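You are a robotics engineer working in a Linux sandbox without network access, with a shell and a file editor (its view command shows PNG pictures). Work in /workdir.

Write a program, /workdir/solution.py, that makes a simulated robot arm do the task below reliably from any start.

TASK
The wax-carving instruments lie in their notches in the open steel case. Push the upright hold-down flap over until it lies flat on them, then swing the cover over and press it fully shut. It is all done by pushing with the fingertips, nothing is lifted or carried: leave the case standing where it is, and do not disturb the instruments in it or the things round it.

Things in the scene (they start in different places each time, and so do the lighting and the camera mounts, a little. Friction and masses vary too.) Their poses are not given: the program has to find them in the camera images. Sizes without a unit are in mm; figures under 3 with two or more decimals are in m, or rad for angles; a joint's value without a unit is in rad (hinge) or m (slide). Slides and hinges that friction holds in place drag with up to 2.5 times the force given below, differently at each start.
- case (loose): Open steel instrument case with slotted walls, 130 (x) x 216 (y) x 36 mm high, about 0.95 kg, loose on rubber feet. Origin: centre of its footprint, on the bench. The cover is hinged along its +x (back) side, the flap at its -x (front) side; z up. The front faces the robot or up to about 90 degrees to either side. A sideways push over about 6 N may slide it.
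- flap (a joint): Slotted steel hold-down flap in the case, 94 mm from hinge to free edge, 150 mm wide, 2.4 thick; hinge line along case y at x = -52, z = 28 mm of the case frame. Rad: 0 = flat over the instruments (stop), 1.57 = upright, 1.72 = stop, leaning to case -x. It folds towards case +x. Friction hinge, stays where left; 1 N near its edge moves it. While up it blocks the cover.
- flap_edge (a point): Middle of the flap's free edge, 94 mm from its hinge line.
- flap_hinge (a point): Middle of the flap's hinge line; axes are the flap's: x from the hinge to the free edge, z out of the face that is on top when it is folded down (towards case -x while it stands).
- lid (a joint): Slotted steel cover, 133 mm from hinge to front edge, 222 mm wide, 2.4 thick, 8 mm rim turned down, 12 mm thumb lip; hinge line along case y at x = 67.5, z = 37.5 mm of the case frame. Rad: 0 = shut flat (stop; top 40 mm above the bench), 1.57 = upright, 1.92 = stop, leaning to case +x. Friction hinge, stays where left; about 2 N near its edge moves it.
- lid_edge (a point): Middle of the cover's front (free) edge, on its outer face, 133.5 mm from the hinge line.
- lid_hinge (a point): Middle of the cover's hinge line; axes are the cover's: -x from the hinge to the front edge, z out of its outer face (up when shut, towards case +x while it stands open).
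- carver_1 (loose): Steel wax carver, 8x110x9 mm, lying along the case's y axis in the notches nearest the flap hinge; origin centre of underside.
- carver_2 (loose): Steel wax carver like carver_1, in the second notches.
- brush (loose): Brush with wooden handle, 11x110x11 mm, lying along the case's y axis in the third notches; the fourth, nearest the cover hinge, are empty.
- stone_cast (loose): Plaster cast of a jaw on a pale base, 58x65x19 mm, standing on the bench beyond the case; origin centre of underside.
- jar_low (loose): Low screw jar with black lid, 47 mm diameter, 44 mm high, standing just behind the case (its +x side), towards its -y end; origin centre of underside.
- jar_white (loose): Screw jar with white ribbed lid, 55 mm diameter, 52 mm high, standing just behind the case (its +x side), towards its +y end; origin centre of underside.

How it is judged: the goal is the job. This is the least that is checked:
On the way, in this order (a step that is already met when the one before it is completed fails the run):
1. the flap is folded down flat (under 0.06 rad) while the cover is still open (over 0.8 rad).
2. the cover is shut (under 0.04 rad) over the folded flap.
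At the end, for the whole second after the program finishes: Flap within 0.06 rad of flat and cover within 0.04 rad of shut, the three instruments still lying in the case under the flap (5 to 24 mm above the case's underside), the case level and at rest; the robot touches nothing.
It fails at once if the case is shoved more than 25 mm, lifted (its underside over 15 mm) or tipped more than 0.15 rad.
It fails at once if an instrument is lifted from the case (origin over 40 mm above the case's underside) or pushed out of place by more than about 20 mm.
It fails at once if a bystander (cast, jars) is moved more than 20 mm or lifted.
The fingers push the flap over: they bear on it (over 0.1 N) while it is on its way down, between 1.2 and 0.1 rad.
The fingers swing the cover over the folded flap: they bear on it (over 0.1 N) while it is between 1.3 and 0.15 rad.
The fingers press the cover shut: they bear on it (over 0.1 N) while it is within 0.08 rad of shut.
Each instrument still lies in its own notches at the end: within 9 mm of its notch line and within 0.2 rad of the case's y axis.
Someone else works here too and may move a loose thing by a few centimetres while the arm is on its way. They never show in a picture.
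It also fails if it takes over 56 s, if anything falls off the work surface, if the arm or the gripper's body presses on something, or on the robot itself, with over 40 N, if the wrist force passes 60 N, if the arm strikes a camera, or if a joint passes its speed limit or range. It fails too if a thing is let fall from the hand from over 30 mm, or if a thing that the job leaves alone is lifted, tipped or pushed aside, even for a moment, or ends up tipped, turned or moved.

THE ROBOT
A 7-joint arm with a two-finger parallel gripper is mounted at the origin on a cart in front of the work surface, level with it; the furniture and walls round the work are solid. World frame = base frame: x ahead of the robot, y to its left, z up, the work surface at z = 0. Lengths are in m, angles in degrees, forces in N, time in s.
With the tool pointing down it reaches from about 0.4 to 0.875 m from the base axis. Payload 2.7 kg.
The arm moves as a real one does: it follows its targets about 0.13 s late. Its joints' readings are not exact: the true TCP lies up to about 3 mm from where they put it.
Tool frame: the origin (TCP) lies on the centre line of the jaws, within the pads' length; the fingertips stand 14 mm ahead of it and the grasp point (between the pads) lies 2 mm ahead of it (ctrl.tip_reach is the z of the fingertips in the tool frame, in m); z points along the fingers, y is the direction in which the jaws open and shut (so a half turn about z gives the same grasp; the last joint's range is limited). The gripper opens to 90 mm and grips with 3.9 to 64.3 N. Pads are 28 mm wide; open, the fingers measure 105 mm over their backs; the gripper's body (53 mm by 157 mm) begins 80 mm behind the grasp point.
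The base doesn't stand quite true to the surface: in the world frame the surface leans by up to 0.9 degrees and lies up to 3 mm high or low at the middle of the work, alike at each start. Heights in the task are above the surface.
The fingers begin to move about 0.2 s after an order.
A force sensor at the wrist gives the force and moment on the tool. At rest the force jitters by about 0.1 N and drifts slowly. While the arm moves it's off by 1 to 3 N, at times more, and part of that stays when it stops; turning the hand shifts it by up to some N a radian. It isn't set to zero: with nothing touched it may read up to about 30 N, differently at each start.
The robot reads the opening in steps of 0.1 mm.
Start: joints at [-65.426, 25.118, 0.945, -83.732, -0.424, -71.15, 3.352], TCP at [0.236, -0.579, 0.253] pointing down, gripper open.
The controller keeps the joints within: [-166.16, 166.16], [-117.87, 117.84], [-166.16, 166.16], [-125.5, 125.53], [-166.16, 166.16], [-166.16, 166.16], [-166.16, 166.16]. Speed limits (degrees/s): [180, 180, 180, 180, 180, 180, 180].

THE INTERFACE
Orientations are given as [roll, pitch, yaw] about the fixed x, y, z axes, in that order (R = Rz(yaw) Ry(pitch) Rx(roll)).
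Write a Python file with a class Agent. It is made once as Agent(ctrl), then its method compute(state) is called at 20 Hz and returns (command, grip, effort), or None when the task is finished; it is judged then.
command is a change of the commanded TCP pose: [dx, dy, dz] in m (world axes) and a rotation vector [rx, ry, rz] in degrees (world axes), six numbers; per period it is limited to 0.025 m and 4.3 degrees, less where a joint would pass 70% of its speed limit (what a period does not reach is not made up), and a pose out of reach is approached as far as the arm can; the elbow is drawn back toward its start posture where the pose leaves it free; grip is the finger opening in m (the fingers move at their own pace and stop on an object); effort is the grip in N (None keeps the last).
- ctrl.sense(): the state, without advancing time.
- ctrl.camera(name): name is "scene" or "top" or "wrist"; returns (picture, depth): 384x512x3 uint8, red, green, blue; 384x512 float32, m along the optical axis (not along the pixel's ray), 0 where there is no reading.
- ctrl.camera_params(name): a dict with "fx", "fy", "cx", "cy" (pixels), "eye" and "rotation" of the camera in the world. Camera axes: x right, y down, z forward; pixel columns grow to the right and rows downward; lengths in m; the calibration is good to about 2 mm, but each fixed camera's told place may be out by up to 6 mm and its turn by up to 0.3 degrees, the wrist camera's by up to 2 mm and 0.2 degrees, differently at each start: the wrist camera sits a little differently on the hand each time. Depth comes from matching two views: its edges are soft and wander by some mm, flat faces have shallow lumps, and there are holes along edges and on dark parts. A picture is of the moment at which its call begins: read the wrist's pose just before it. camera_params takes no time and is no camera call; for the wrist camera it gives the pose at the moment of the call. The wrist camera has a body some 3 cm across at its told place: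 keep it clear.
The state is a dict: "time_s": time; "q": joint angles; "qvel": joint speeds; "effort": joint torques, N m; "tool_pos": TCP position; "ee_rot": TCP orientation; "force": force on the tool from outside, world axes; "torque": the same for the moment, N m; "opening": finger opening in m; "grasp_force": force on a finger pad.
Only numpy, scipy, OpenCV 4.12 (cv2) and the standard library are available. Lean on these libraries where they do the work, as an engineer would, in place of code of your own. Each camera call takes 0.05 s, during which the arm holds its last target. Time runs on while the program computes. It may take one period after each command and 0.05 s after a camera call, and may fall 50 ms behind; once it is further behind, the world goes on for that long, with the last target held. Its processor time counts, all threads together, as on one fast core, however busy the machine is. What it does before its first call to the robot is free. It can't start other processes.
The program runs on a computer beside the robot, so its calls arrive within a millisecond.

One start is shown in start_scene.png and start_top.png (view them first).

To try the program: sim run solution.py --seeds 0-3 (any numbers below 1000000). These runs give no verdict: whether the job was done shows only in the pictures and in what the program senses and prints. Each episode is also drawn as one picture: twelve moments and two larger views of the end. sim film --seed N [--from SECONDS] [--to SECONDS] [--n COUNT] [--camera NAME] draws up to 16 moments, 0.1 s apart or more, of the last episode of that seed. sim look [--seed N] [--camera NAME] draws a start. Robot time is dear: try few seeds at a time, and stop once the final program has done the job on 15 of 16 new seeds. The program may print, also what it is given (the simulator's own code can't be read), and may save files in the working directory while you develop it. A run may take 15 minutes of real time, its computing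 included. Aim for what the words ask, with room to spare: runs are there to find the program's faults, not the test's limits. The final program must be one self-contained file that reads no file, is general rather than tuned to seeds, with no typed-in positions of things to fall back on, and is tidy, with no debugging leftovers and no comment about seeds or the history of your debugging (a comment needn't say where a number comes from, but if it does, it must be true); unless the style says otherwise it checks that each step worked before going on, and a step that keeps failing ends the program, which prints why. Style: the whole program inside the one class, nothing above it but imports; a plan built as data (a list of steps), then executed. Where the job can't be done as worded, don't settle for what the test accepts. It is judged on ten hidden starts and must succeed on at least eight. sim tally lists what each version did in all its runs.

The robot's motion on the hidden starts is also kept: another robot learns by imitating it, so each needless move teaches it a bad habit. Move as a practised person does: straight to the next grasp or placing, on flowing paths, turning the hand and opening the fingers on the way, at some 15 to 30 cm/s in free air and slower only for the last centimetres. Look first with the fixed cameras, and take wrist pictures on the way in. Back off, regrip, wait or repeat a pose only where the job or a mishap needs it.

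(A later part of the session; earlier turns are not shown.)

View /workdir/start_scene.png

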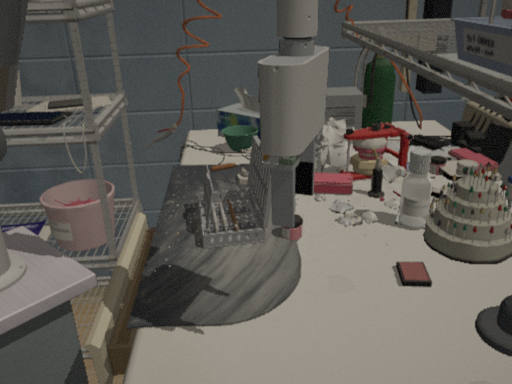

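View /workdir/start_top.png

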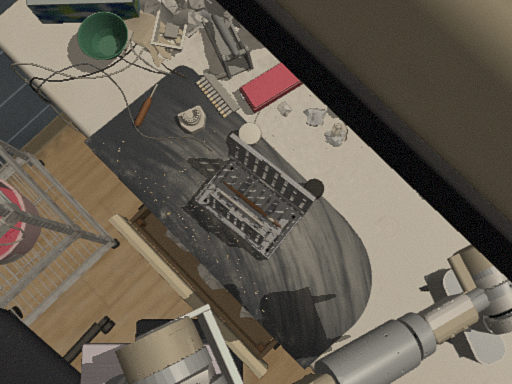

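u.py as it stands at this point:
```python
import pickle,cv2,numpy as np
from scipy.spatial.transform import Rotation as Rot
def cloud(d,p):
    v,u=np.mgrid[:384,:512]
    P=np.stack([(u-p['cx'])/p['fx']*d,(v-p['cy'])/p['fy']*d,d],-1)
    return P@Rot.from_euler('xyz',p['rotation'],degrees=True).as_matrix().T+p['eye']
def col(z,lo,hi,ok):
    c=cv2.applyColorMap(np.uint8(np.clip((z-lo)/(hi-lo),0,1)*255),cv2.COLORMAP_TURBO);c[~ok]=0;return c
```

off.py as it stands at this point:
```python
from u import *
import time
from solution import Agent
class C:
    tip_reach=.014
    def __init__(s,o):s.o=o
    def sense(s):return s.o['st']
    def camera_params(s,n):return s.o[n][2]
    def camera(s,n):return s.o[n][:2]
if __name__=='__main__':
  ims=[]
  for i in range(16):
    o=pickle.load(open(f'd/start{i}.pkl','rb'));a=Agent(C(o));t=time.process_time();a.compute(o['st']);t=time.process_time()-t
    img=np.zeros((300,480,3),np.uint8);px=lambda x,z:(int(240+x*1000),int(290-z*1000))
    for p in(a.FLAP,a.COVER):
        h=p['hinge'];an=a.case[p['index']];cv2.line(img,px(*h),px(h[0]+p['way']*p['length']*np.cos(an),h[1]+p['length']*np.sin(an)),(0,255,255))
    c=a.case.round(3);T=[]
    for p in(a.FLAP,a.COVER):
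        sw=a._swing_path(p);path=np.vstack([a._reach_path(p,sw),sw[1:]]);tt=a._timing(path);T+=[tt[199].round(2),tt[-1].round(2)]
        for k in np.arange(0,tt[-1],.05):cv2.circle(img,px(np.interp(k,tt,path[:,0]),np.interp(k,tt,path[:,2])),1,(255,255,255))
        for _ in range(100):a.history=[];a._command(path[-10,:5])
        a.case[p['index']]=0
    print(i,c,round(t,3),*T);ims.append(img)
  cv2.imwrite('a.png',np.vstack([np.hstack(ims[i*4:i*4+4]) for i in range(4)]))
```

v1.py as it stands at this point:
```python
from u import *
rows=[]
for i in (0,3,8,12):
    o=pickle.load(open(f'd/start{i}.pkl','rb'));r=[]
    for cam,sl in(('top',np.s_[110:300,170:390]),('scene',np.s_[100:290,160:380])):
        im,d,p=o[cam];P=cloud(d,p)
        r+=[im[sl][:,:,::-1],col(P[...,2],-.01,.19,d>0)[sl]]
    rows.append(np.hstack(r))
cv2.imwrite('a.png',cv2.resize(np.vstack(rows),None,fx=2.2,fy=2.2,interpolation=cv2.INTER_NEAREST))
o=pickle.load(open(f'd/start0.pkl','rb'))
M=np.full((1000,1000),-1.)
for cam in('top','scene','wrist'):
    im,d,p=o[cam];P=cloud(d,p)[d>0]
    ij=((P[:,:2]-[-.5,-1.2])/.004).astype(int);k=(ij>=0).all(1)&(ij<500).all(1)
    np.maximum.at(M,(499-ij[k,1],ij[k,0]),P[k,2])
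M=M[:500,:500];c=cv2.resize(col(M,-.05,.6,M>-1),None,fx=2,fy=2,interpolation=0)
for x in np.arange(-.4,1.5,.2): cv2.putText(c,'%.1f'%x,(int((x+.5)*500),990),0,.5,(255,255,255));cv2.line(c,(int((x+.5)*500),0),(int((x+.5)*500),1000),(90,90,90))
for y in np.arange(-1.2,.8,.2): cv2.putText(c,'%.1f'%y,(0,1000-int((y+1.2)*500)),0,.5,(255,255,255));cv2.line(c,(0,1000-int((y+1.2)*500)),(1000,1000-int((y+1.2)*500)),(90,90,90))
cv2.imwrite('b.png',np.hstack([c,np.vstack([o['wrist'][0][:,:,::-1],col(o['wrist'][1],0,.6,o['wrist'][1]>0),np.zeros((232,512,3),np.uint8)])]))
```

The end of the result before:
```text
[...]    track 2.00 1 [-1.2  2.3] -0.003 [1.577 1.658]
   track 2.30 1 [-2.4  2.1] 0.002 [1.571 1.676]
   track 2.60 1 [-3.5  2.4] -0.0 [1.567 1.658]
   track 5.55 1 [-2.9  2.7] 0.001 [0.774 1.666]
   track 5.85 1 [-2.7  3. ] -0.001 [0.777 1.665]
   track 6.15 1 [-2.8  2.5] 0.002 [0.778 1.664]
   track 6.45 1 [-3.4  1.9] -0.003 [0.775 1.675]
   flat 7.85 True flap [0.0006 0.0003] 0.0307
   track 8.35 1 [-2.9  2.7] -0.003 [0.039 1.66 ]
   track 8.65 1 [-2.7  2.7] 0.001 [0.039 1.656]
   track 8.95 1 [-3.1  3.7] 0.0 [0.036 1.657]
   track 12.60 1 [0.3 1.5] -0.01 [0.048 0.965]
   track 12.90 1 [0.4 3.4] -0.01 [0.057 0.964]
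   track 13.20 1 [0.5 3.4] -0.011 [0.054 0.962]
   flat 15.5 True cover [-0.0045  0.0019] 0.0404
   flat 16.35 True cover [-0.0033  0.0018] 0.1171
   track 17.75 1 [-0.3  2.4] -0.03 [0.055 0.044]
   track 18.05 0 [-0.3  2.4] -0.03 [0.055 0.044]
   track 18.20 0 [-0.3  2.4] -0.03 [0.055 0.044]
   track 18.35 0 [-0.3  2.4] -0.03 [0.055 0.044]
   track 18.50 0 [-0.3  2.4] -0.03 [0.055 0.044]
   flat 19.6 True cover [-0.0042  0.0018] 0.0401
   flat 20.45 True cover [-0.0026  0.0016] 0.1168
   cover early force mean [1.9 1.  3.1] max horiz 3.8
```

```bash
cd /workdir; cat > disp.py <<'E'
from u import *
from solution import Agent
import sys
rows=[]
def ortho(pic,c,z):
    n,im,d,p,st=pic;x,y=np.mgrid[.085:-.085:-.0005,.125:-.125:-.0005]
    W=Rot.from_euler('z',c[2]).apply(np.c_[x.ravel(),y.ravel(),0*x.ravel()+z])+[c[0],c[1],0]
    X=Rot.from_euler('xyz',p['rotation'],degrees=True).inv().apply(W-p['eye'])
    return cv2.remap(im[:,:,::-1],np.float32(X[:,0]/X[:,2]*p['fx']+p['cx']).reshape(x.shape),np.float32(X[:,1]/X[:,2]*p['fy']+p['cy']).reshape(x.shape),1)
for sd in sys.argv[1:]:
    log,pics,ev=pickle.load(open(f'd/run{sd}.pkl','rb'));tf=[e[1] for e in ev if e[0]=='flat'][0]
    c=[e for e in ev if e[0]=='track' and e[1]<tf][-1][3]
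    n,im,d,p,st=pics[-1];P=cloud(d,p)[d>0];L=Agent._to_case(P,c);L=L[(abs(L[:,2]-.04)<.004)&(abs(L[:,0])<.078)&(abs(L[:,1])<.13)]
    (cx,cy),(w,h),an=cv2.minAreaRect(np.float32(L[:,:2]*1000));print(sd,'closed cover centre vs pose before contact: %.1f %.1f mm, %.1f deg, size %.0f %.0f'%(cx,cy,(an+45)%90-45,w,h))
    pre=[k for k in pics if k[0]=='wrist' and k[4]['time_s']<tf-.5];post=[k for k in pics if tf+.1<k[4]['time_s']<tf+2]
    rows.append(np.vstack([ortho(pre[-2],c,.02),ortho(post[1],c,.02),ortho(pics[-1],c,.04)]))
cv2.imwrite('a.png',np.hstack(rows[:4]))
E
python3 disp.py 0 5 7 10 1 2 4 6 8 9 11 12; cat solution.py
```

View /workdir/a.png

```text
0 closed cover centre vs pose before contact: 1.1 0.7 mm, -0.0 deg, size 225 138
5 closed cover centre vs pose before contact: -2.8 1.2 mm, 0.1 deg, size 148 223
7 closed cover centre vs pose before contact: -1.8 1.1 mm, -0.0 deg, size 225 146
10 closed cover centre vs pose before contact: -1.9 0.8 mm, 0.1 deg, size 143 222
1 closed cover centre vs pose before contact: -2.1 -0.1 mm, -0.1 deg, size 224 143
2 closed cover centre vs pose before contact: -1.8 0.7 mm, -0.1 deg, size 223 142
4 closed cover centre vs pose before contact: -1.4 0.4 mm, -0.3 deg, size 222 142
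6 closed cover centre vs pose before contact: 0.6 1.0 mm, -0.2 deg, size 225 141
8 closed cover centre vs pose before contact: -3.6 0.6 mm, -0.4 deg, size 225 147
9 closed cover centre vs pose before contact: -3.2 1.9 mm, -0.0 deg, size 223 148
11 closed cover centre vs pose before contact: 0.0 1.0 mm, 0.0 deg, size 137 222
12 closed cover centre vs pose before contact: 0.6 1.5 mm, -0.2 deg, size 225 141
from collections import deque
from functools import partial

import cv2
import numpy as np
from scipy import ndimage
from scipy.interpolate import BPoly
from scipy.optimize import least_squares
from scipy.spatial.transform import Rotation


class Agent:
    """Folds the flap of the instrument case down and shuts its cover with the closed fingers.

    The case is modelled as a tray and two hinged plates and fitted to depth pictures: first those
    of the fixed cameras, then wrist pictures taken on the move. Paths are laid out for the middle
    of the fingertips in the case frame, so they follow the case if somebody shifts it.
    Units: m, rad, s, N.
    """

    class StepFailed(Exception):
        """A step did not work; the message says why."""

    # A plate: its place in the vector of the case (x, y, yaw, flap angle, cover angle), its hinge
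    # (x, z), the way it folds along case x, its size, and the height of its face over the hinge.
    # lever: how far from the hinge the fingertips bear on it.
    # slide: how far they slide towards the hinge at first; their friction holds the case down.
    # stop_force, slack: the force that marks its stop, and how much too high that may be felt.
    # berth: how far the fingertips keep from both plates on their way to it.
    # slope: the most it may seem to slope in a depth picture when it is closed.
    FLAP = dict(name="flap", index=3, hinge=(-0.052, 0.028), way=1,
                length=0.094, half_width=0.075, face=0.0012,
                lever=0.078, slide=0.003, stop_force=8.5, slack=0.005, berth=0.048, slope=0.09)
    COVER = dict(name="cover", index=4, hinge=(0.0675, 0.0375), way=-1,
                 length=0.1335, half_width=0.111, face=0.0025,
                 lever=0.107, slide=0.015, stop_force=11.0, slack=0.0035, berth=0.034, slope=0.05)
    TRAY = (0.064, 0.107, 0.036)      # half length and half width to mid-wall, height
    LIP = 0.012
    PLATES_ONLY_ABOVE = 0.062         # the jars are lower than this
    FINGER_HALF_WIDTH = 0.014
    WRIST_BACK = 0.29                 # from the fingertips to the wrist
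    WRIST_MIN_RADIUS = 0.425          # nearer to the base axis, the elbow meets its limit

    PERIOD = 0.05
    ARM_LAG = 0.14
    MAX_SHIFT = 0.018                 # per command
    MAX_TURN = np.radians(4.0)        # per command
    FREE_SPEED = 0.25
    PUSH_SPEED = 0.11
    TOUCH_SPEED = 0.07
    PRESS_SPEED = 0.012
    TURN_SPEED = np.radians(60)
    ACCELERATION = 0.7
    PRESS_ABOVE = 0.004               # the slow press begins this far above the expected stop
    PRESS_BELOW = 0.008               # and gives up this far below it
    BUMP_FORCE = 16.0
    LOOK_INTERVAL = 0.28
    TRAVEL_HEIGHT = 0.23
    ATTEMPTS = 3

    def __init__(self, ctrl):
        self.ctrl = ctrl
        self.state = None
        self.case = None              # latest estimate: x, y, yaw, flap angle, cover angle
        self.frame = None             # x, y, yaw of the frame the paths run in; glides after it
        self.floor = 0.0              # height of the surface under the case
        self.seen_at = -np.inf        # time of the last good wrist fit
        self.free_forces = deque(maxlen=12)   # latest force readings with nothing touched
        self.pose = None              # commanded pose in the case frame, as in a path's row
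        self.position = None          # commanded TCP pose in the world
        self.rotation = None
        self.history = []             # (time, commanded position)

        fold_flap, shut_cover = (partial(self._close, part) for part in (self.FLAP, self.COVER))
        see_flap, see_cover = (partial(self._look_again, part) for part in (self.FLAP, self.COVER))
        self.plan = [
            dict(name="find the case", act=self._find_case, before_retry=[]),
            dict(name="fold the flap down", act=fold_flap, before_retry=[see_flap]),
            dict(name="shut the cover", act=shut_cover, before_retry=[see_cover]),
            dict(name="withdraw", act=self._withdraw, before_retry=[see_cover, shut_cover]),
        ]
        self.commands = self._execute()

    def compute(self, state):
        self.state = state
        if self.position is None:
            self.position = np.array(state["tool_pos"], float)
            self.rotation = self._rotation(state["ee_rot"])
            self.free_forces.append(state["force"])
        command = next(self.commands, None)
        return None if command is None else (command, 0.0, 20.0)

    def _execute(self):
        """Run the plan; every step checks its own result and raises StepFailed if it is wrong."""
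        for step in self.plan:
            for attempt in range(1, self.ATTEMPTS + 1):
                try:
                    for remedy in step["before_retry"] if attempt > 1 else []:
                        yield from remedy()
                    yield from step["act"]()
                    break
                except self.StepFailed as why:
                    print(f"{step['name']}, attempt {attempt}: {why}")
            else:
                print(f"Giving up: could not {step['name']}.")
                if self.frame is not None:
                    yield from self._rise(self.TRAVEL_HEIGHT)
                return
        print("The flap is down and the cover is shut.")

    # ---------------------------------------------------------------- steps

    def _find_case(self):
        """Look for the cover's top edge from above, and fit the case on either side of it."""
        top = self._cloud("top", 1)
        both = np.vstack([top[::2], self._cloud("scene", 2)])
        best, best_support = None, 0
        for middle, across in list(self._cover_edges(top)) or self._cover_edges(both):
            points = both[(np.linalg.norm(both[:, :2] - middle, axis=1) < 0.2)
                          & (both[:, 2] > self.PLATES_ONLY_ABOVE) & (both[:, 2] < 0.19)]
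            points = self._thin(points, 500)
            for back in (across, -across):
                guess = np.r_[middle - 0.08 * back, np.arctan2(back[1], back[0]), 1.57, 1.7]
                case = self._fit(points, guess, 0.005, 0.2)
                local = self._to_case(points, case)
                flap, cover = (np.sum(self._plate_distance(local, part, case) < 0.008)
                               for part in (self.FLAP, self.COVER))
                if flap + cover > 0.5 * len(points) and min(flap, cover) > max(best_support, 5):
                    best, best_support = case, min(flap, cover)
        if best is None:
            yield np.zeros(6)
            raise self.StepFailed("no open case in the pictures")
        self.case, self.frame = best, best[:3].copy()
        _, pitch, yaw = (Rotation.from_euler("z", -best[2]) * self.rotation).as_euler("xyz")
        self.pose = np.r_[self._to_case(self._fingertip(), best), yaw, -pitch]

    def _close(self, part):
        """One flowing move: get behind the plate, swing it over, and press it onto its stop."""
        swing = self._swing_path(part)
        reach = self._reach_path(part, swing)
        began = self.state["time_s"]
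        next_look = began + self.LOOK_INTERVAL
        free_rows = len(reach) + 10       # the swing begins in free air too
        for index, pose in self._schedule(np.vstack([reach, swing[1:]])):
            now = self.state["time_s"]
            under_way = now > began + 0.5     # by then the fingers have left the previous plate
            force = self.state["force"] - np.median(self.free_forces, axis=0)
            height = self._fingertip()[2]
            if index < free_rows:
                if under_way:
                    self.free_forces.append(self.state["force"])
                if now > next_look and self._case_in_view():
                    next_look = now + self.LOOK_INTERVAL * (1.0 if self._track() else 0.5)
            elif self.seen_at < began:
                raise self.StepFailed("the wrist camera did not find the case on the way in")
            elif force[2] > part["stop_force"] and height < swing[-1, 2] + 0.02:
                break
            if under_way and np.linalg.norm(force) > self.BUMP_FORCE:
                raise self.StepFailed(f"met {np.linalg.norm(force):.0f} N at {height:.3f} m height")
            yield self._command(pose)
        else:
            raise self.StepFailed(f"the {part['name']} did not come up against its stop")

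        yield self._command(np.r_[pose[:2], height + 0.001, pose[3:]])
        excess = height - (swing[-1, 2] + self.PRESS_BELOW)
        if excess > part["slack"] or not self._lies_flat(part):
            raise self.StepFailed(f"the {part['name']} stopped before it lay flat")
        self.case[part["index"]] = 0.0
        self.floor += excess

    def _withdraw(self):
        yield from self._rise(0.12)
        if not self._lies_flat(self.COVER):
            raise self.StepFailed("the cover did not stay shut")

    def _look_again(self, part):
        """After a mishap: go up above the front of the case and measure it afresh."""
        yield from self._rise(self.TRAVEL_HEIGHT)
        yield from self._move([-0.04, 0.0, self.TRAVEL_HEIGHT, 0.0, self._lean(-0.04)])
        if not self._track(unknown=part):
            raise self.StepFailed("the case is not where it was")

    def _rise(self, height):
        yield from self._move(np.r_[self.pose[:2], max(height, self.pose[2]), self.pose[3:]])

    # ---------------------------------------------------------------- paths
    # A path's rows: fingertip x, y, z in the case frame, the hand's yaw and lean, top speed.

    @staticmethod
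    def _lean(x):
        """Leaning forwards near the cover keeps hand and camera off it; upright saves reach."""
        return np.radians(7.0 + 9.0 * np.tanh((x + 0.015) / 0.06))

    def _swing_path(self, part):
        """Arc of the fingertips' leading corner about the hinge, then the slow press."""
        way, (hinge_x, hinge_z) = part["way"], part["hinge"]
        standing = max(self.case[part["index"]], 0.0)
        first = standing + 0.08 + 0.015 / part["lever"]
        angle = np.linspace(first, self.PRESS_ABOVE / part["lever"], 120)
        lever = part["lever"] + part["slide"] * np.maximum(1.0 + (angle - standing) / 0.8, 0.0) ** 2
        corner_x = hinge_x + way * (lever * np.cos(angle) - part["face"] * np.sin(angle))
        corner_z = hinge_z + lever * np.sin(angle) + part["face"] * np.cos(angle) + self.floor
        lean = self._lean(corner_x - way * self.FINGER_HALF_WIDTH)
        x = corner_x - way * self.FINGER_HALF_WIDTH * np.cos(lean)
        z = corner_z - way * self.FINGER_HALF_WIDTH * np.sin(lean)
        # Once the plate is flatter than the leaning fingertips, their trailing corner bears on it.
        z += 2 * self.FINGER_HALF_WIDTH * np.maximum(np.sin(way * lean - angle), 0.0)
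        speed = np.where(angle > standing - 0.1, self.TOUCH_SPEED, self.PUSH_SPEED)
        arc = np.column_stack([x, 0 * x, z, 0 * x, lean, speed])

        flat = (hinge_z + part["face"] + self.floor
                + self.FINGER_HALF_WIDTH * abs(np.sin(lean[-1])))
        press = np.repeat(arc[-1:], 21, axis=0)
        press[:, 2] = np.linspace(z[-1], flat - self.PRESS_BELOW, 21)
        press[:, 5] = self.PRESS_SPEED
        return np.vstack([arc, press[1:]])

    def _reach_path(self, part, swing):
        """The lowest smooth curve to the start of the swing that keeps clear of both plates."""
        start, goal = self.pose, swing[0]
        outward = swing[0, :3] - swing[1, :3]
        outward /= np.linalg.norm(outward)
        t = np.linspace(0.0, 1.0, 200)
        for height in goal[2] + np.arange(0.0, 0.25, 0.01):
            above_start = np.r_[start[:2], max(start[2], height)]
            above_goal = np.r_[(goal[:3] + 0.04 * outward)[:2], height]
            control = [start[:3], above_start, above_start, above_goal,
                       goal[:3] + 0.03 * outward, goal[:3]]
            curve = BPoly(np.array(control)[:, None], [0, 1])(t)
            to_ends = np.minimum(np.linalg.norm(curve - start[:3], axis=1),
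                                 np.linalg.norm(curve - goal[:3], axis=1) + 0.04)
            clearance = np.minimum(*(self._plate_distance(curve, plate, self.case, self.LIP)
                                     for plate in (self.FLAP, self.COVER)))
            if np.all(clearance > np.minimum(part["berth"], 0.4 * to_ends - 0.004)):
                break
        else:
            raise self.StepFailed(f"no clear way to the {part['name']}")
        along = self._arc_length(curve)
        left = np.clip(1.0 - along / (0.9 * along[-1]), 0.0, 1.0)
        left = np.maximum(ndimage.gaussian_filter1d(left, 4, mode="nearest"), 0.0)
        left /= left[0]
        lean = goal[4] + left * (start[4] - goal[4])
        return np.column_stack([curve, left * start[3], lean, np.full(len(t), self.FREE_SPEED)])

    @staticmethod
    def _arc_length(points):
        return np.r_[0.0, np.cumsum(np.linalg.norm(np.diff(points, axis=0), axis=1) + 1e-7)]

    # ---------------------------------------------------------------- motion

    def _timing(self, path):
        """Time at each row, from rest to rest, within the limits of speed and acceleration."""
        along = self._arc_length(path[:, :3])
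        steps = np.diff(along)
        rates = np.gradient(path[:, :5], along, axis=0)
        bend = np.linalg.norm(np.gradient(rates[:, :3], along, axis=0), axis=1) + 1e-6
        turn = np.linalg.norm(rates[:, 3:], axis=1) + 1e-6
        speed = np.minimum.reduce([path[:, 5], self.TURN_SPEED / turn,
                                   np.maximum(np.sqrt(self.ACCELERATION / bend), 0.05)])
        speed[[0, -1]] = 0.0
        gain = 2 * self.ACCELERATION * along
        rising = np.minimum.accumulate(speed ** 2 - gain) + gain
        falling = np.minimum.accumulate((speed ** 2 + gain)[::-1])[::-1] - gain
        speed = np.sqrt(np.maximum(np.minimum(rising, falling), 1e-8))
        return np.r_[0.0, np.cumsum(2 * steps / (speed[1:] + speed[:-1]))]

    def _schedule(self, path):
        """Give the row reached and the pose due in each period, until the arm has caught up."""
        times = self._timing(path)
        clock, last = 0.0, self.state["time_s"] - self.PERIOD
        while clock < times[-1] + self.ARM_LAG:
            gap = self.case[:3] - self.frame
            shift = np.linalg.norm(gap * [1.0, 1.0, 0.12])
            self.frame += gap * min(0.2, 0.005 / max(shift, 1e-9))
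            pace = np.clip(1.4 - shift / 0.025, 0.2, 1.0)     # ease off while the frame catches up
            clock += pace * min(self.state["time_s"] - last, 2 * self.PERIOD)
            last = self.state["time_s"]
            yield (np.searchsorted(times, clock),
                   np.array([np.interp(clock, times, column) for column in path.T[:5]]))

    def _move(self, goal):
        """Go straight to a pose in the case frame."""
        path = np.column_stack([np.linspace(self.pose, goal, 60), np.full(60, self.FREE_SPEED)])
        for _, pose in self._schedule(path):
            yield self._command(pose)

    def _command(self, pose):
        """The command that takes the fingertips towards a pose in the case frame."""
        self._forget_lost_motion()
        rotation = Rotation.from_euler("xyz", [np.pi, -pose[4], self.frame[2] + pose[3]])
        tip = Rotation.from_euler("z", self.frame[2]).apply(pose[:3]) + np.r_[self.frame[:2], 0.0]
        wrist = tip - rotation.apply([0.0, 0.0, self.WRIST_BACK])
        radius = np.linalg.norm(wrist[:2])
        relief = max(self.WRIST_MIN_RADIUS - radius, 0.0) / self.WRIST_BACK
        rotation = Rotation.from_rotvec(np.cross([0, 0, relief], wrist / radius)) * rotation
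        shift = tip - rotation.apply([0.0, 0.0, self.ctrl.tip_reach]) - self.position
        turn = (rotation * self.rotation.inv()).as_rotvec()
        shift *= min(1.0, self.MAX_SHIFT / max(np.linalg.norm(shift), 1e-9))
        turn *= min(1.0, self.MAX_TURN / max(np.linalg.norm(turn), 1e-9))
        self.pose, self.position = pose, self.position + shift
        self.rotation = Rotation.from_rotvec(turn) * self.rotation
        self.history = self.history[-7:] + [np.r_[self.state["time_s"], self.position]]
        return np.r_[shift, np.degrees(turn)]

    def _forget_lost_motion(self):
        """The controller drops what it cannot reach; keep the commanded position true to it."""
        if len(self.history) < 8:
            return
        history = np.array(self.history)
        then = self.state["time_s"] - self.ARM_LAG - self.PERIOD / 2
        error = self.state["tool_pos"] - [np.interp(then, history[:, 0], c) for c in history.T[1:]]
        allowed = 0.007 + 0.08 * np.linalg.norm(history[-1, 1:] - history[0, 1:])
        size = np.linalg.norm(error)
        if size > allowed:
            lost = 0.2 * error * (1.0 - allowed / size)
            self.position = self.position + lost
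            self.history = list(history + np.r_[0.0, lost])

    def _fingertip(self):
        """Where the middle of the fingertips is now, in the world."""
        reach = self._rotation(self.state["ee_rot"]).apply([0.0, 0.0, self.ctrl.tip_reach])
        return self.state["tool_pos"] + reach

    # ---------------------------------------------------------------- seeing

    @staticmethod
    def _rotation(angles):
        return Rotation.from_euler("xyz", angles, degrees=True)

    @staticmethod
    def _thin(points, count):
        return points[np.linspace(0, len(points) - 1, min(count, len(points))).astype(int)]

    @staticmethod
    def _to_case(points, case):
        cos, sin = np.cos(case[2]), np.sin(case[2])
        return (points - [case[0], case[1], 0.0]) @ [[cos, -sin, 0], [sin, cos, 0], [0, 0, 1]]

    def _cloud(self, camera, stride):
        """World points of a depth picture, without the hand and the smear along depth edges."""
        state, params = self.ctrl.sense(), self.ctrl.camera_params(camera)
        depth = self.ctrl.camera(camera)[1]
        good = depth > 0
        if camera == "wrist":
            good &= cv2.morphologyEx(depth, cv2.MORPH_GRADIENT, np.ones((3, 3))) < 0.03
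        rows, columns = (stride * i for i in np.nonzero(good[::stride, ::stride]))
        rays = np.column_stack([(columns - params["cx"]) / params["fx"],
                                (rows - params["cy"]) / params["fy"], np.ones(len(rows))])
        points = self._rotation(params["rotation"]).apply(rays * depth[rows, columns, None])
        points += params["eye"]
        x, y, z = self._rotation(state["ee_rot"]).inv().apply(points - state["tool_pos"]).T
        fingers = (abs(x) < 0.02) & (abs(y) < state["opening"] / 2 + 0.018) & (z < 0.017)
        body = (abs(x) < 0.04) & (abs(y) < 0.09) & (z < -0.06)
        return points[~(fingers | body)]

    def _cover_edges(self, points):
        """Middle and cross direction of each ridge as high and as long as the open cover's edge."""
        distance = np.linalg.norm(points[:, :2], axis=1)
        ridge = points[(abs(points[:, 2] - 0.165) < 0.035) & (abs(distance - 0.6) < 0.3), :2]
        cells = tuple(((ridge + 1.0) / 0.005).astype(int).T)
        grid = np.zeros((400, 400), np.uint8)
        grid[cells] = 1
        labels = cv2.connectedComponents(cv2.dilate(grid, np.ones((3, 3))))[1][cells]
        for label in np.flatnonzero(np.bincount(labels) > 60):
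            piece = ridge[labels == label]
            middle = piece.mean(axis=0)
            axes = np.linalg.svd(piece - middle, full_matrices=False)[2]
            length, width = np.ptp(np.percentile(piece @ axes.T, [2, 98], axis=0), axis=0)
            if 0.12 < length < 0.26 and width < 0.045:
                yield middle, axes[1]

    def _plate_distance(self, local, part, case, extra_length=0.0):
        """Distance of points in the case frame from a plate."""
        cos, sin = np.cos(case[part["index"]]), np.sin(case[part["index"]])
        x = part["way"] * (local[:, 0] - part["hinge"][0])
        z = local[:, 2] - part["hinge"][1] - self.floor
        along = x * cos + z * sin
        beyond = along - np.clip(along, 0.0, part["length"] + extra_length)
        beside = np.maximum(abs(local[:, 1]) - part["half_width"], 0.0)
        return np.sqrt((z * cos - x * sin) ** 2 + beyond ** 2 + beside ** 2 + 1e-8)

    def _case_distance(self, points, case):
        """Distance of world points from the nearest plate or wall of the case."""
        local = self._to_case(points, case)
        off_wall = np.max(abs(local[:, :2]) - self.TRAY[:2], axis=1)
        over_wall = np.maximum(local[:, 2] - self.floor - self.TRAY[2], 0.0)
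        return np.minimum.reduce([np.sqrt(off_wall ** 2 + over_wall ** 2 + 1e-8),
                                  self._plate_distance(local, self.FLAP, case),
                                  self._plate_distance(local, self.COVER, case)])

    def _fit(self, points, guess, scale, angle_doubt):
        """Robust fit of the case, held weakly to the guess where the points leave it free."""
        weights = 0.003 / np.array([0.01, 0.01, 0.1, angle_doubt, angle_doubt])

        def residuals(case):
            softened = scale * np.sqrt(np.log1p((self._case_distance(points, case) / scale) ** 2))
            return np.r_[softened, weights * (case - guess)]

        return least_squares(residuals, guess, x_scale=[1, 1, 10, 10, 10], ftol=1e-3,
                             max_nfev=15).x

    def _case_in_view(self):
        """Whether the front of the tray lies in the part of the wrist picture the hand leaves."""
        params = self.ctrl.camera_params("wrist")
        front = Rotation.from_euler("z", self.case[2]).apply([-0.02, 0.0, 0.04])
        ray = front + np.r_[self.case[:2], 0.0] - params["eye"]
        x, y, z = self._rotation(params["rotation"]).inv().apply(ray)
        return abs(x) < 0.65 * z and -0.6 * z < y < 0.25 * z

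    def _track(self, unknown=None):
        """Refit the case to a wrist picture; `unknown` is a plate whose angle may have changed."""
        cloud = self._cloud("wrist", 3)
        local = self._to_case(cloud, self.case)
        height = local[:, 2] - self.floor
        near = np.all(abs(local[:, :2]) < [0.17, 0.18], axis=1) & (height < 0.18)
        high = self._thin(cloud[near & (height > self.PLATES_ONLY_ABOVE)], 200)
        if len(high) < 40 and unknown is None:
            return False
        case = self.case
        if unknown is not None:
            case = self._best_angle(self._thin(cloud[near & (height > 0.024)], 500), unknown)
        if len(high) >= 40 and np.mean(self._case_distance(high, case) < 0.008) < 0.8:
            case = self._fit(high, case, 0.03, 0.005)

        local = self._to_case(cloud, case)
        tray = np.all(abs(local[:, :2]) < [0.075, 0.125], axis=1) & (height > 0.024)
        points = self._thin(cloud[near & (tray | (height > self.PLATES_ONLY_ABOVE))], 400)
        if len(points) < 100:
            return False
        case = self._fit(points, case, 0.004, 0.05)
        if np.mean(self._case_distance(points, case) < 0.006) < 0.7:
            return False
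        self.case, self.seen_at = case, self.state["time_s"]
        return True

    def _best_angle(self, points, part):
        """The case with the plate at the angle that explains the most points."""
        cases = np.tile(self.case, (40, 1))
        cases[:, part["index"]] = np.linspace(0.0, 1.92, len(cases))
        return max(cases, key=lambda case: np.sum(self._case_distance(points, case) < 0.005))

    def _lies_flat(self, part):
        """Whether the wrist camera sees the plate level and at its height when closed."""
        local = self._to_case(self._cloud("wrist", 2), self.case)
        along = part["way"] * (local[:, 0] - part["hinge"][0])
        rise = local[:, 2] - (self.floor + part["hinge"][1] + part["face"])
        over = ((along > 0.015) & (along < part["length"] - 0.008)
                & (abs(local[:, 1]) < part["half_width"] - 0.01))
        face = over & (abs(rise) < 0.008)
        if face.sum() < max(100, 0.4 * over.sum()):
            return False
        line = least_squares(lambda p: np.polyval(p, along[face]) - rise[face], [0.0, 0.0],
                             loss="cauchy", f_scale=0.001).x
        return line[0] < part["slope"]
```

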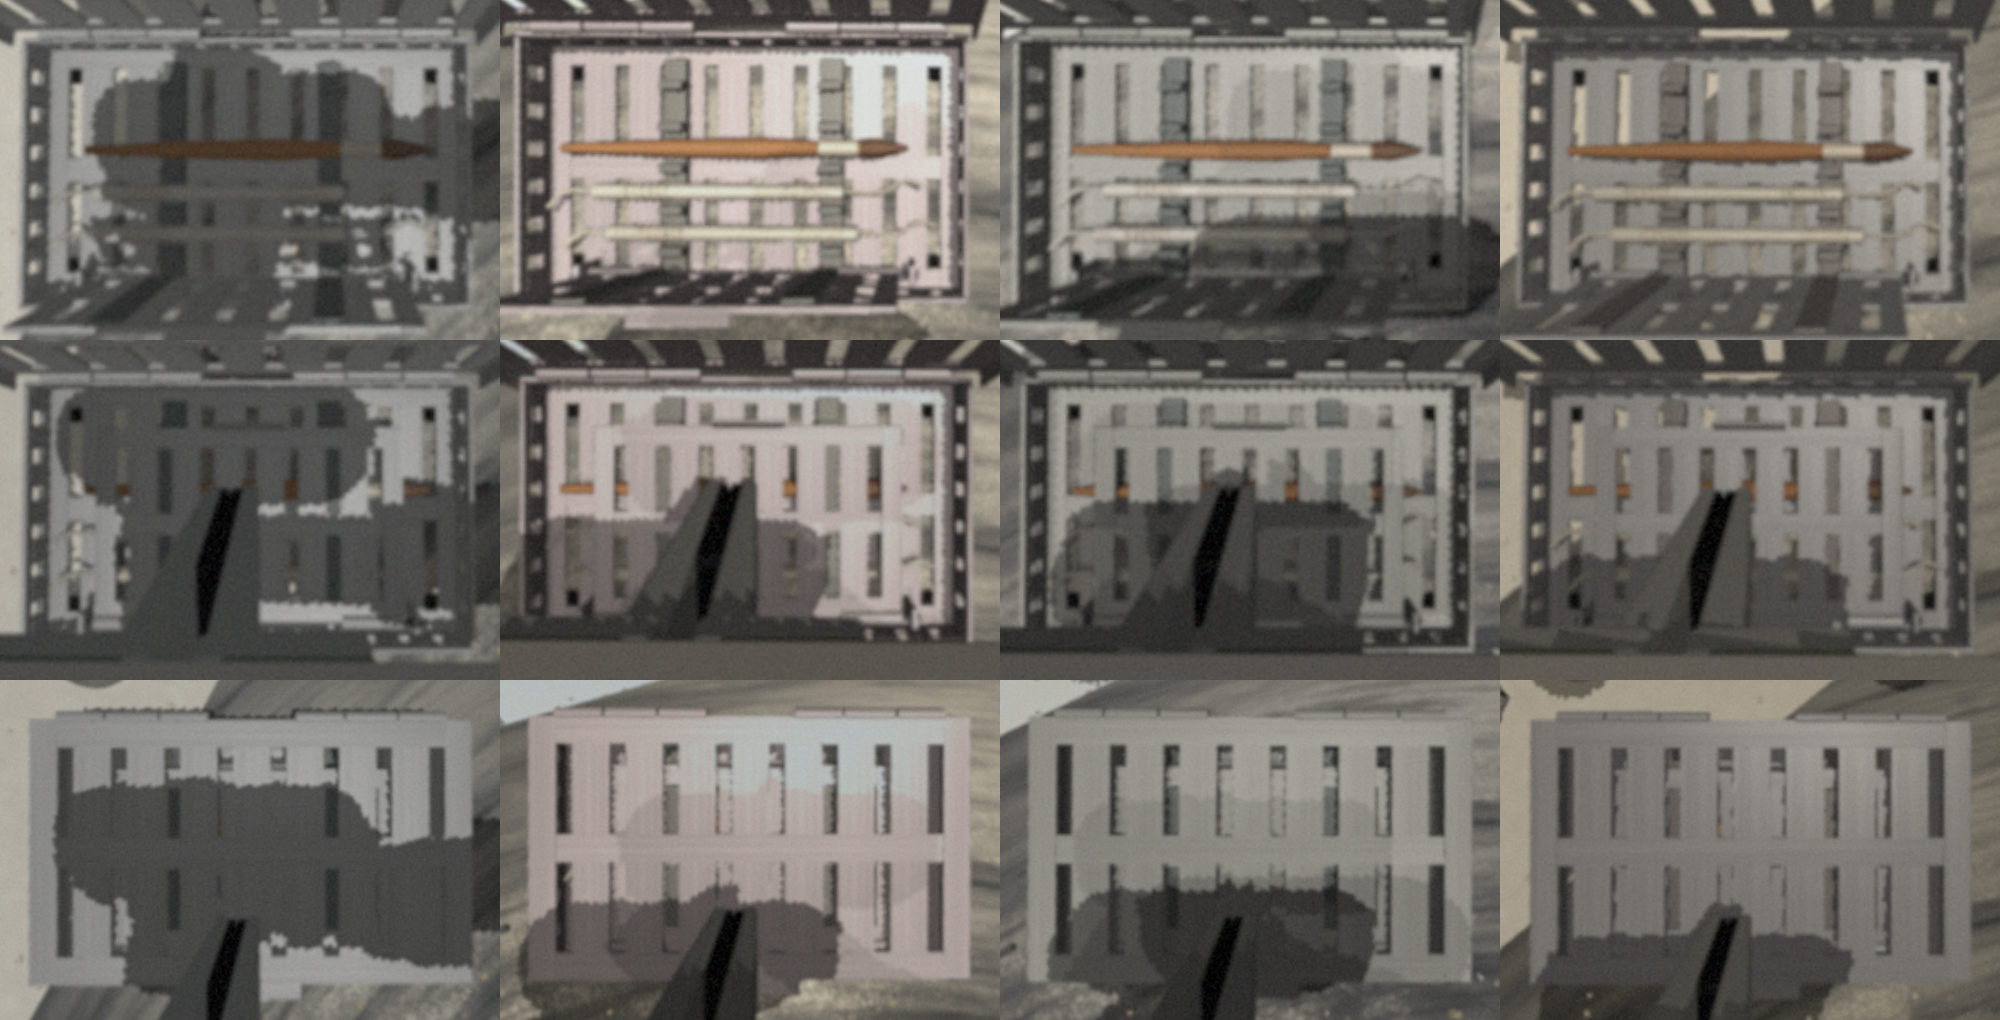

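```bash
cd /workdir; python3 - <<'E'
s=open('solution.py').read()
s=s.replace('"""World points of a depth picture, without the hand and the smear along depth edges."""','"""World points of a depth picture, without the hand; for the wrist, without edge smear."""')
s=s.replace("""    # berth: how far the fingertips keep""","""    # berth: how far the fingertips keep""")
s=s.replace("""        along = self._arc_length(curve)
        left =""","""        # The hand turns evenly on the way and has finished turning just before it arrives.
        along = self._arc_length(curve)
        left =""")
s=s.replace("left = np.maximum(ndimage.gaussian_filter1d(left, 4, mode=\"nearest\"), 0.0)","left = ndimage.gaussian_filter1d(left, 4, mode=\"nearest\")")
open('solution.py','w').write(s)
E
cat > sweep.py <<'E'
from u import *
from solution import Agent
from off import C
o=pickle.load(open('d/start0.pkl','rb'));rng=np.random.default_rng(1);bad=0;R=[]
for k in range(500):
    a=Agent(C(o));a.state=o['st'];xy=np.array([rng.uniform(.42,.55),rng.uniform(-.34,-.17)])
    c=np.r_[xy,np.arctan2(xy[1],xy[0])+rng.uniform(-1.75,1.75),rng.uniform(1.3,1.8),rng.uniform(1.52,1.95)];a.case=c;a.frame=c[:3].copy()
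    a.pose=np.r_[a._to_case(a._fingertip(),c),(np.radians(-67.8)-c[2]+np.pi)%(2*np.pi)-np.pi,0];r=[]
    try:
        for p in(a.FLAP,a.COVER):
            sw=a._swing_path(p);path=np.vstack([a._reach_path(p,sw),sw[1:]]);r+=[a._timing(path)[-1],path[:,2].max()]
            a.pose=path[-13,:5];a.case[p['index']]=0
        R.append(r)
    except a.StepFailed as e: bad+=1;print(c.round(2),e)
print(bad,np.min(R,0),np.max(R,0))
E
OMP_NUM_THREADS=1 python3 sweep.py | tail; awk 'length>100' solution.py
```

```text
[ 0.49 -0.18 -1.6   1.77  1.65] no clear way to the flap
[ 0.49 -0.18 -2.04  1.73  1.93] no clear way to the flap
[ 0.47 -0.22 -2.    1.76  1.89] no clear way to the flap
[ 0.51 -0.21 -1.84  1.78  1.76] no clear way to the flap
4 [3.91380466 0.2376271  4.80156149 0.21621315] [5.76770721 0.31800982 5.3666885  0.22965156]
```

```bash
cd /workdir; python3 - <<'E'
s=open('solution.py').read()
def rep(a,b):
    global s
    assert s.count(a)==1,(a,s.count(a));s=s.replace(a,b)
rep("    LIP = 0.012\n","")
rep("length=0.094, half_width","length=0.094, lip=0.004, half_width")
rep("length=0.1335, half_width","length=0.1335, lip=0.012, half_width")
rep("self.case, self.LIP)","self.case, plate[\"lip\"])")
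rep("(goal[:3] + 0.04 * outward)","(goal[:3] + 0.045 * outward)")
open('solution.py','w').write(s)
E
OMP_NUM_THREADS=1 python3 sweep.py | tail; awk 'length>100' solution.py; sim run solution.py --seeds 100-107 | grep -v -e printed
```

```text
0 [3.91277443 0.2376271  4.81418375 0.215587  ] [5.62448989 0.29271307 5.37169123 0.22965156]
seed 100: ran (11.6 s)
  peaks (forces smoothed over 0.04 s; joint_speed as a share of its limit): {'wrist_N': 17.62, 'joint_speed': 0.29}
    The flap is down and the cover is shut.
seed 101: ran (10.7 s)
  peaks (forces smoothed over 0.04 s; joint_speed as a share of its limit): {'wrist_N': 16.6, 'joint_speed': 0.18}
    The flap is down and the cover is shut.
seed 102: ran (11.1 s)
  peaks (forces smoothed over 0.04 s; joint_speed as a share of its limit): {'wrist_N': 17.63, 'joint_speed': 0.2}
    The flap is down and the cover is shut.
seed 103: ran (11.2 s)
  peaks (forces smoothed over 0.04 s; joint_speed as a share of its limit): {'wrist_N': 14.68, 'joint_speed': 0.26}
    The flap is down and the cover is shut.
seed 104: ran (11.4 s)
  peaks (forces smoothed over 0.04 s; joint_speed as a share of its limit): {'wrist_N': 14.51, 'joint_speed': 0.27}
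    The flap is down and the cover is shut.
seed 105: ran (11.2 s)
  peaks (forces smoothed over 0.04 s; joint_speed as a share of its limit): {'wrist_N': 18.01, 'joint_speed': 0.2}
    The flap is down and the cover is shut.
seed 106: ran (10.95 s)
  peaks (forces smoothed over 0.04 s; joint_speed as a share of its limit): {'wrist_N': 16.64, 'joint_speed': 0.22}
    The flap is down and the cover is shut.
seed 107: ran (10.55 s)
  peaks (forces smoothed over 0.04 s; joint_speed as a share of its limit): {'wrist_N': 14.55, 'joint_speed': 0.21}
    The flap is down and the cover is shut.
seed 100 drawn, picture: /workdir/pics/film_45_100.png
seed 101 drawn, picture: /workdir/pics/film_45_101.png
seed 102 drawn, picture: /workdir/pics/film_45_102.png
seed 103 drawn, picture: /workdir/pics/film_45_103.png
seed 104 drawn, picture: /workdir/pics/film_45_104.png
seed 105 drawn, picture: /workdir/pics/film_45_105.png
seed 106 drawn, picture: /workdir/pics/film_45_106.png
seed 107 drawn, picture: /workdir/pics/film_45_107.png
8 run
```

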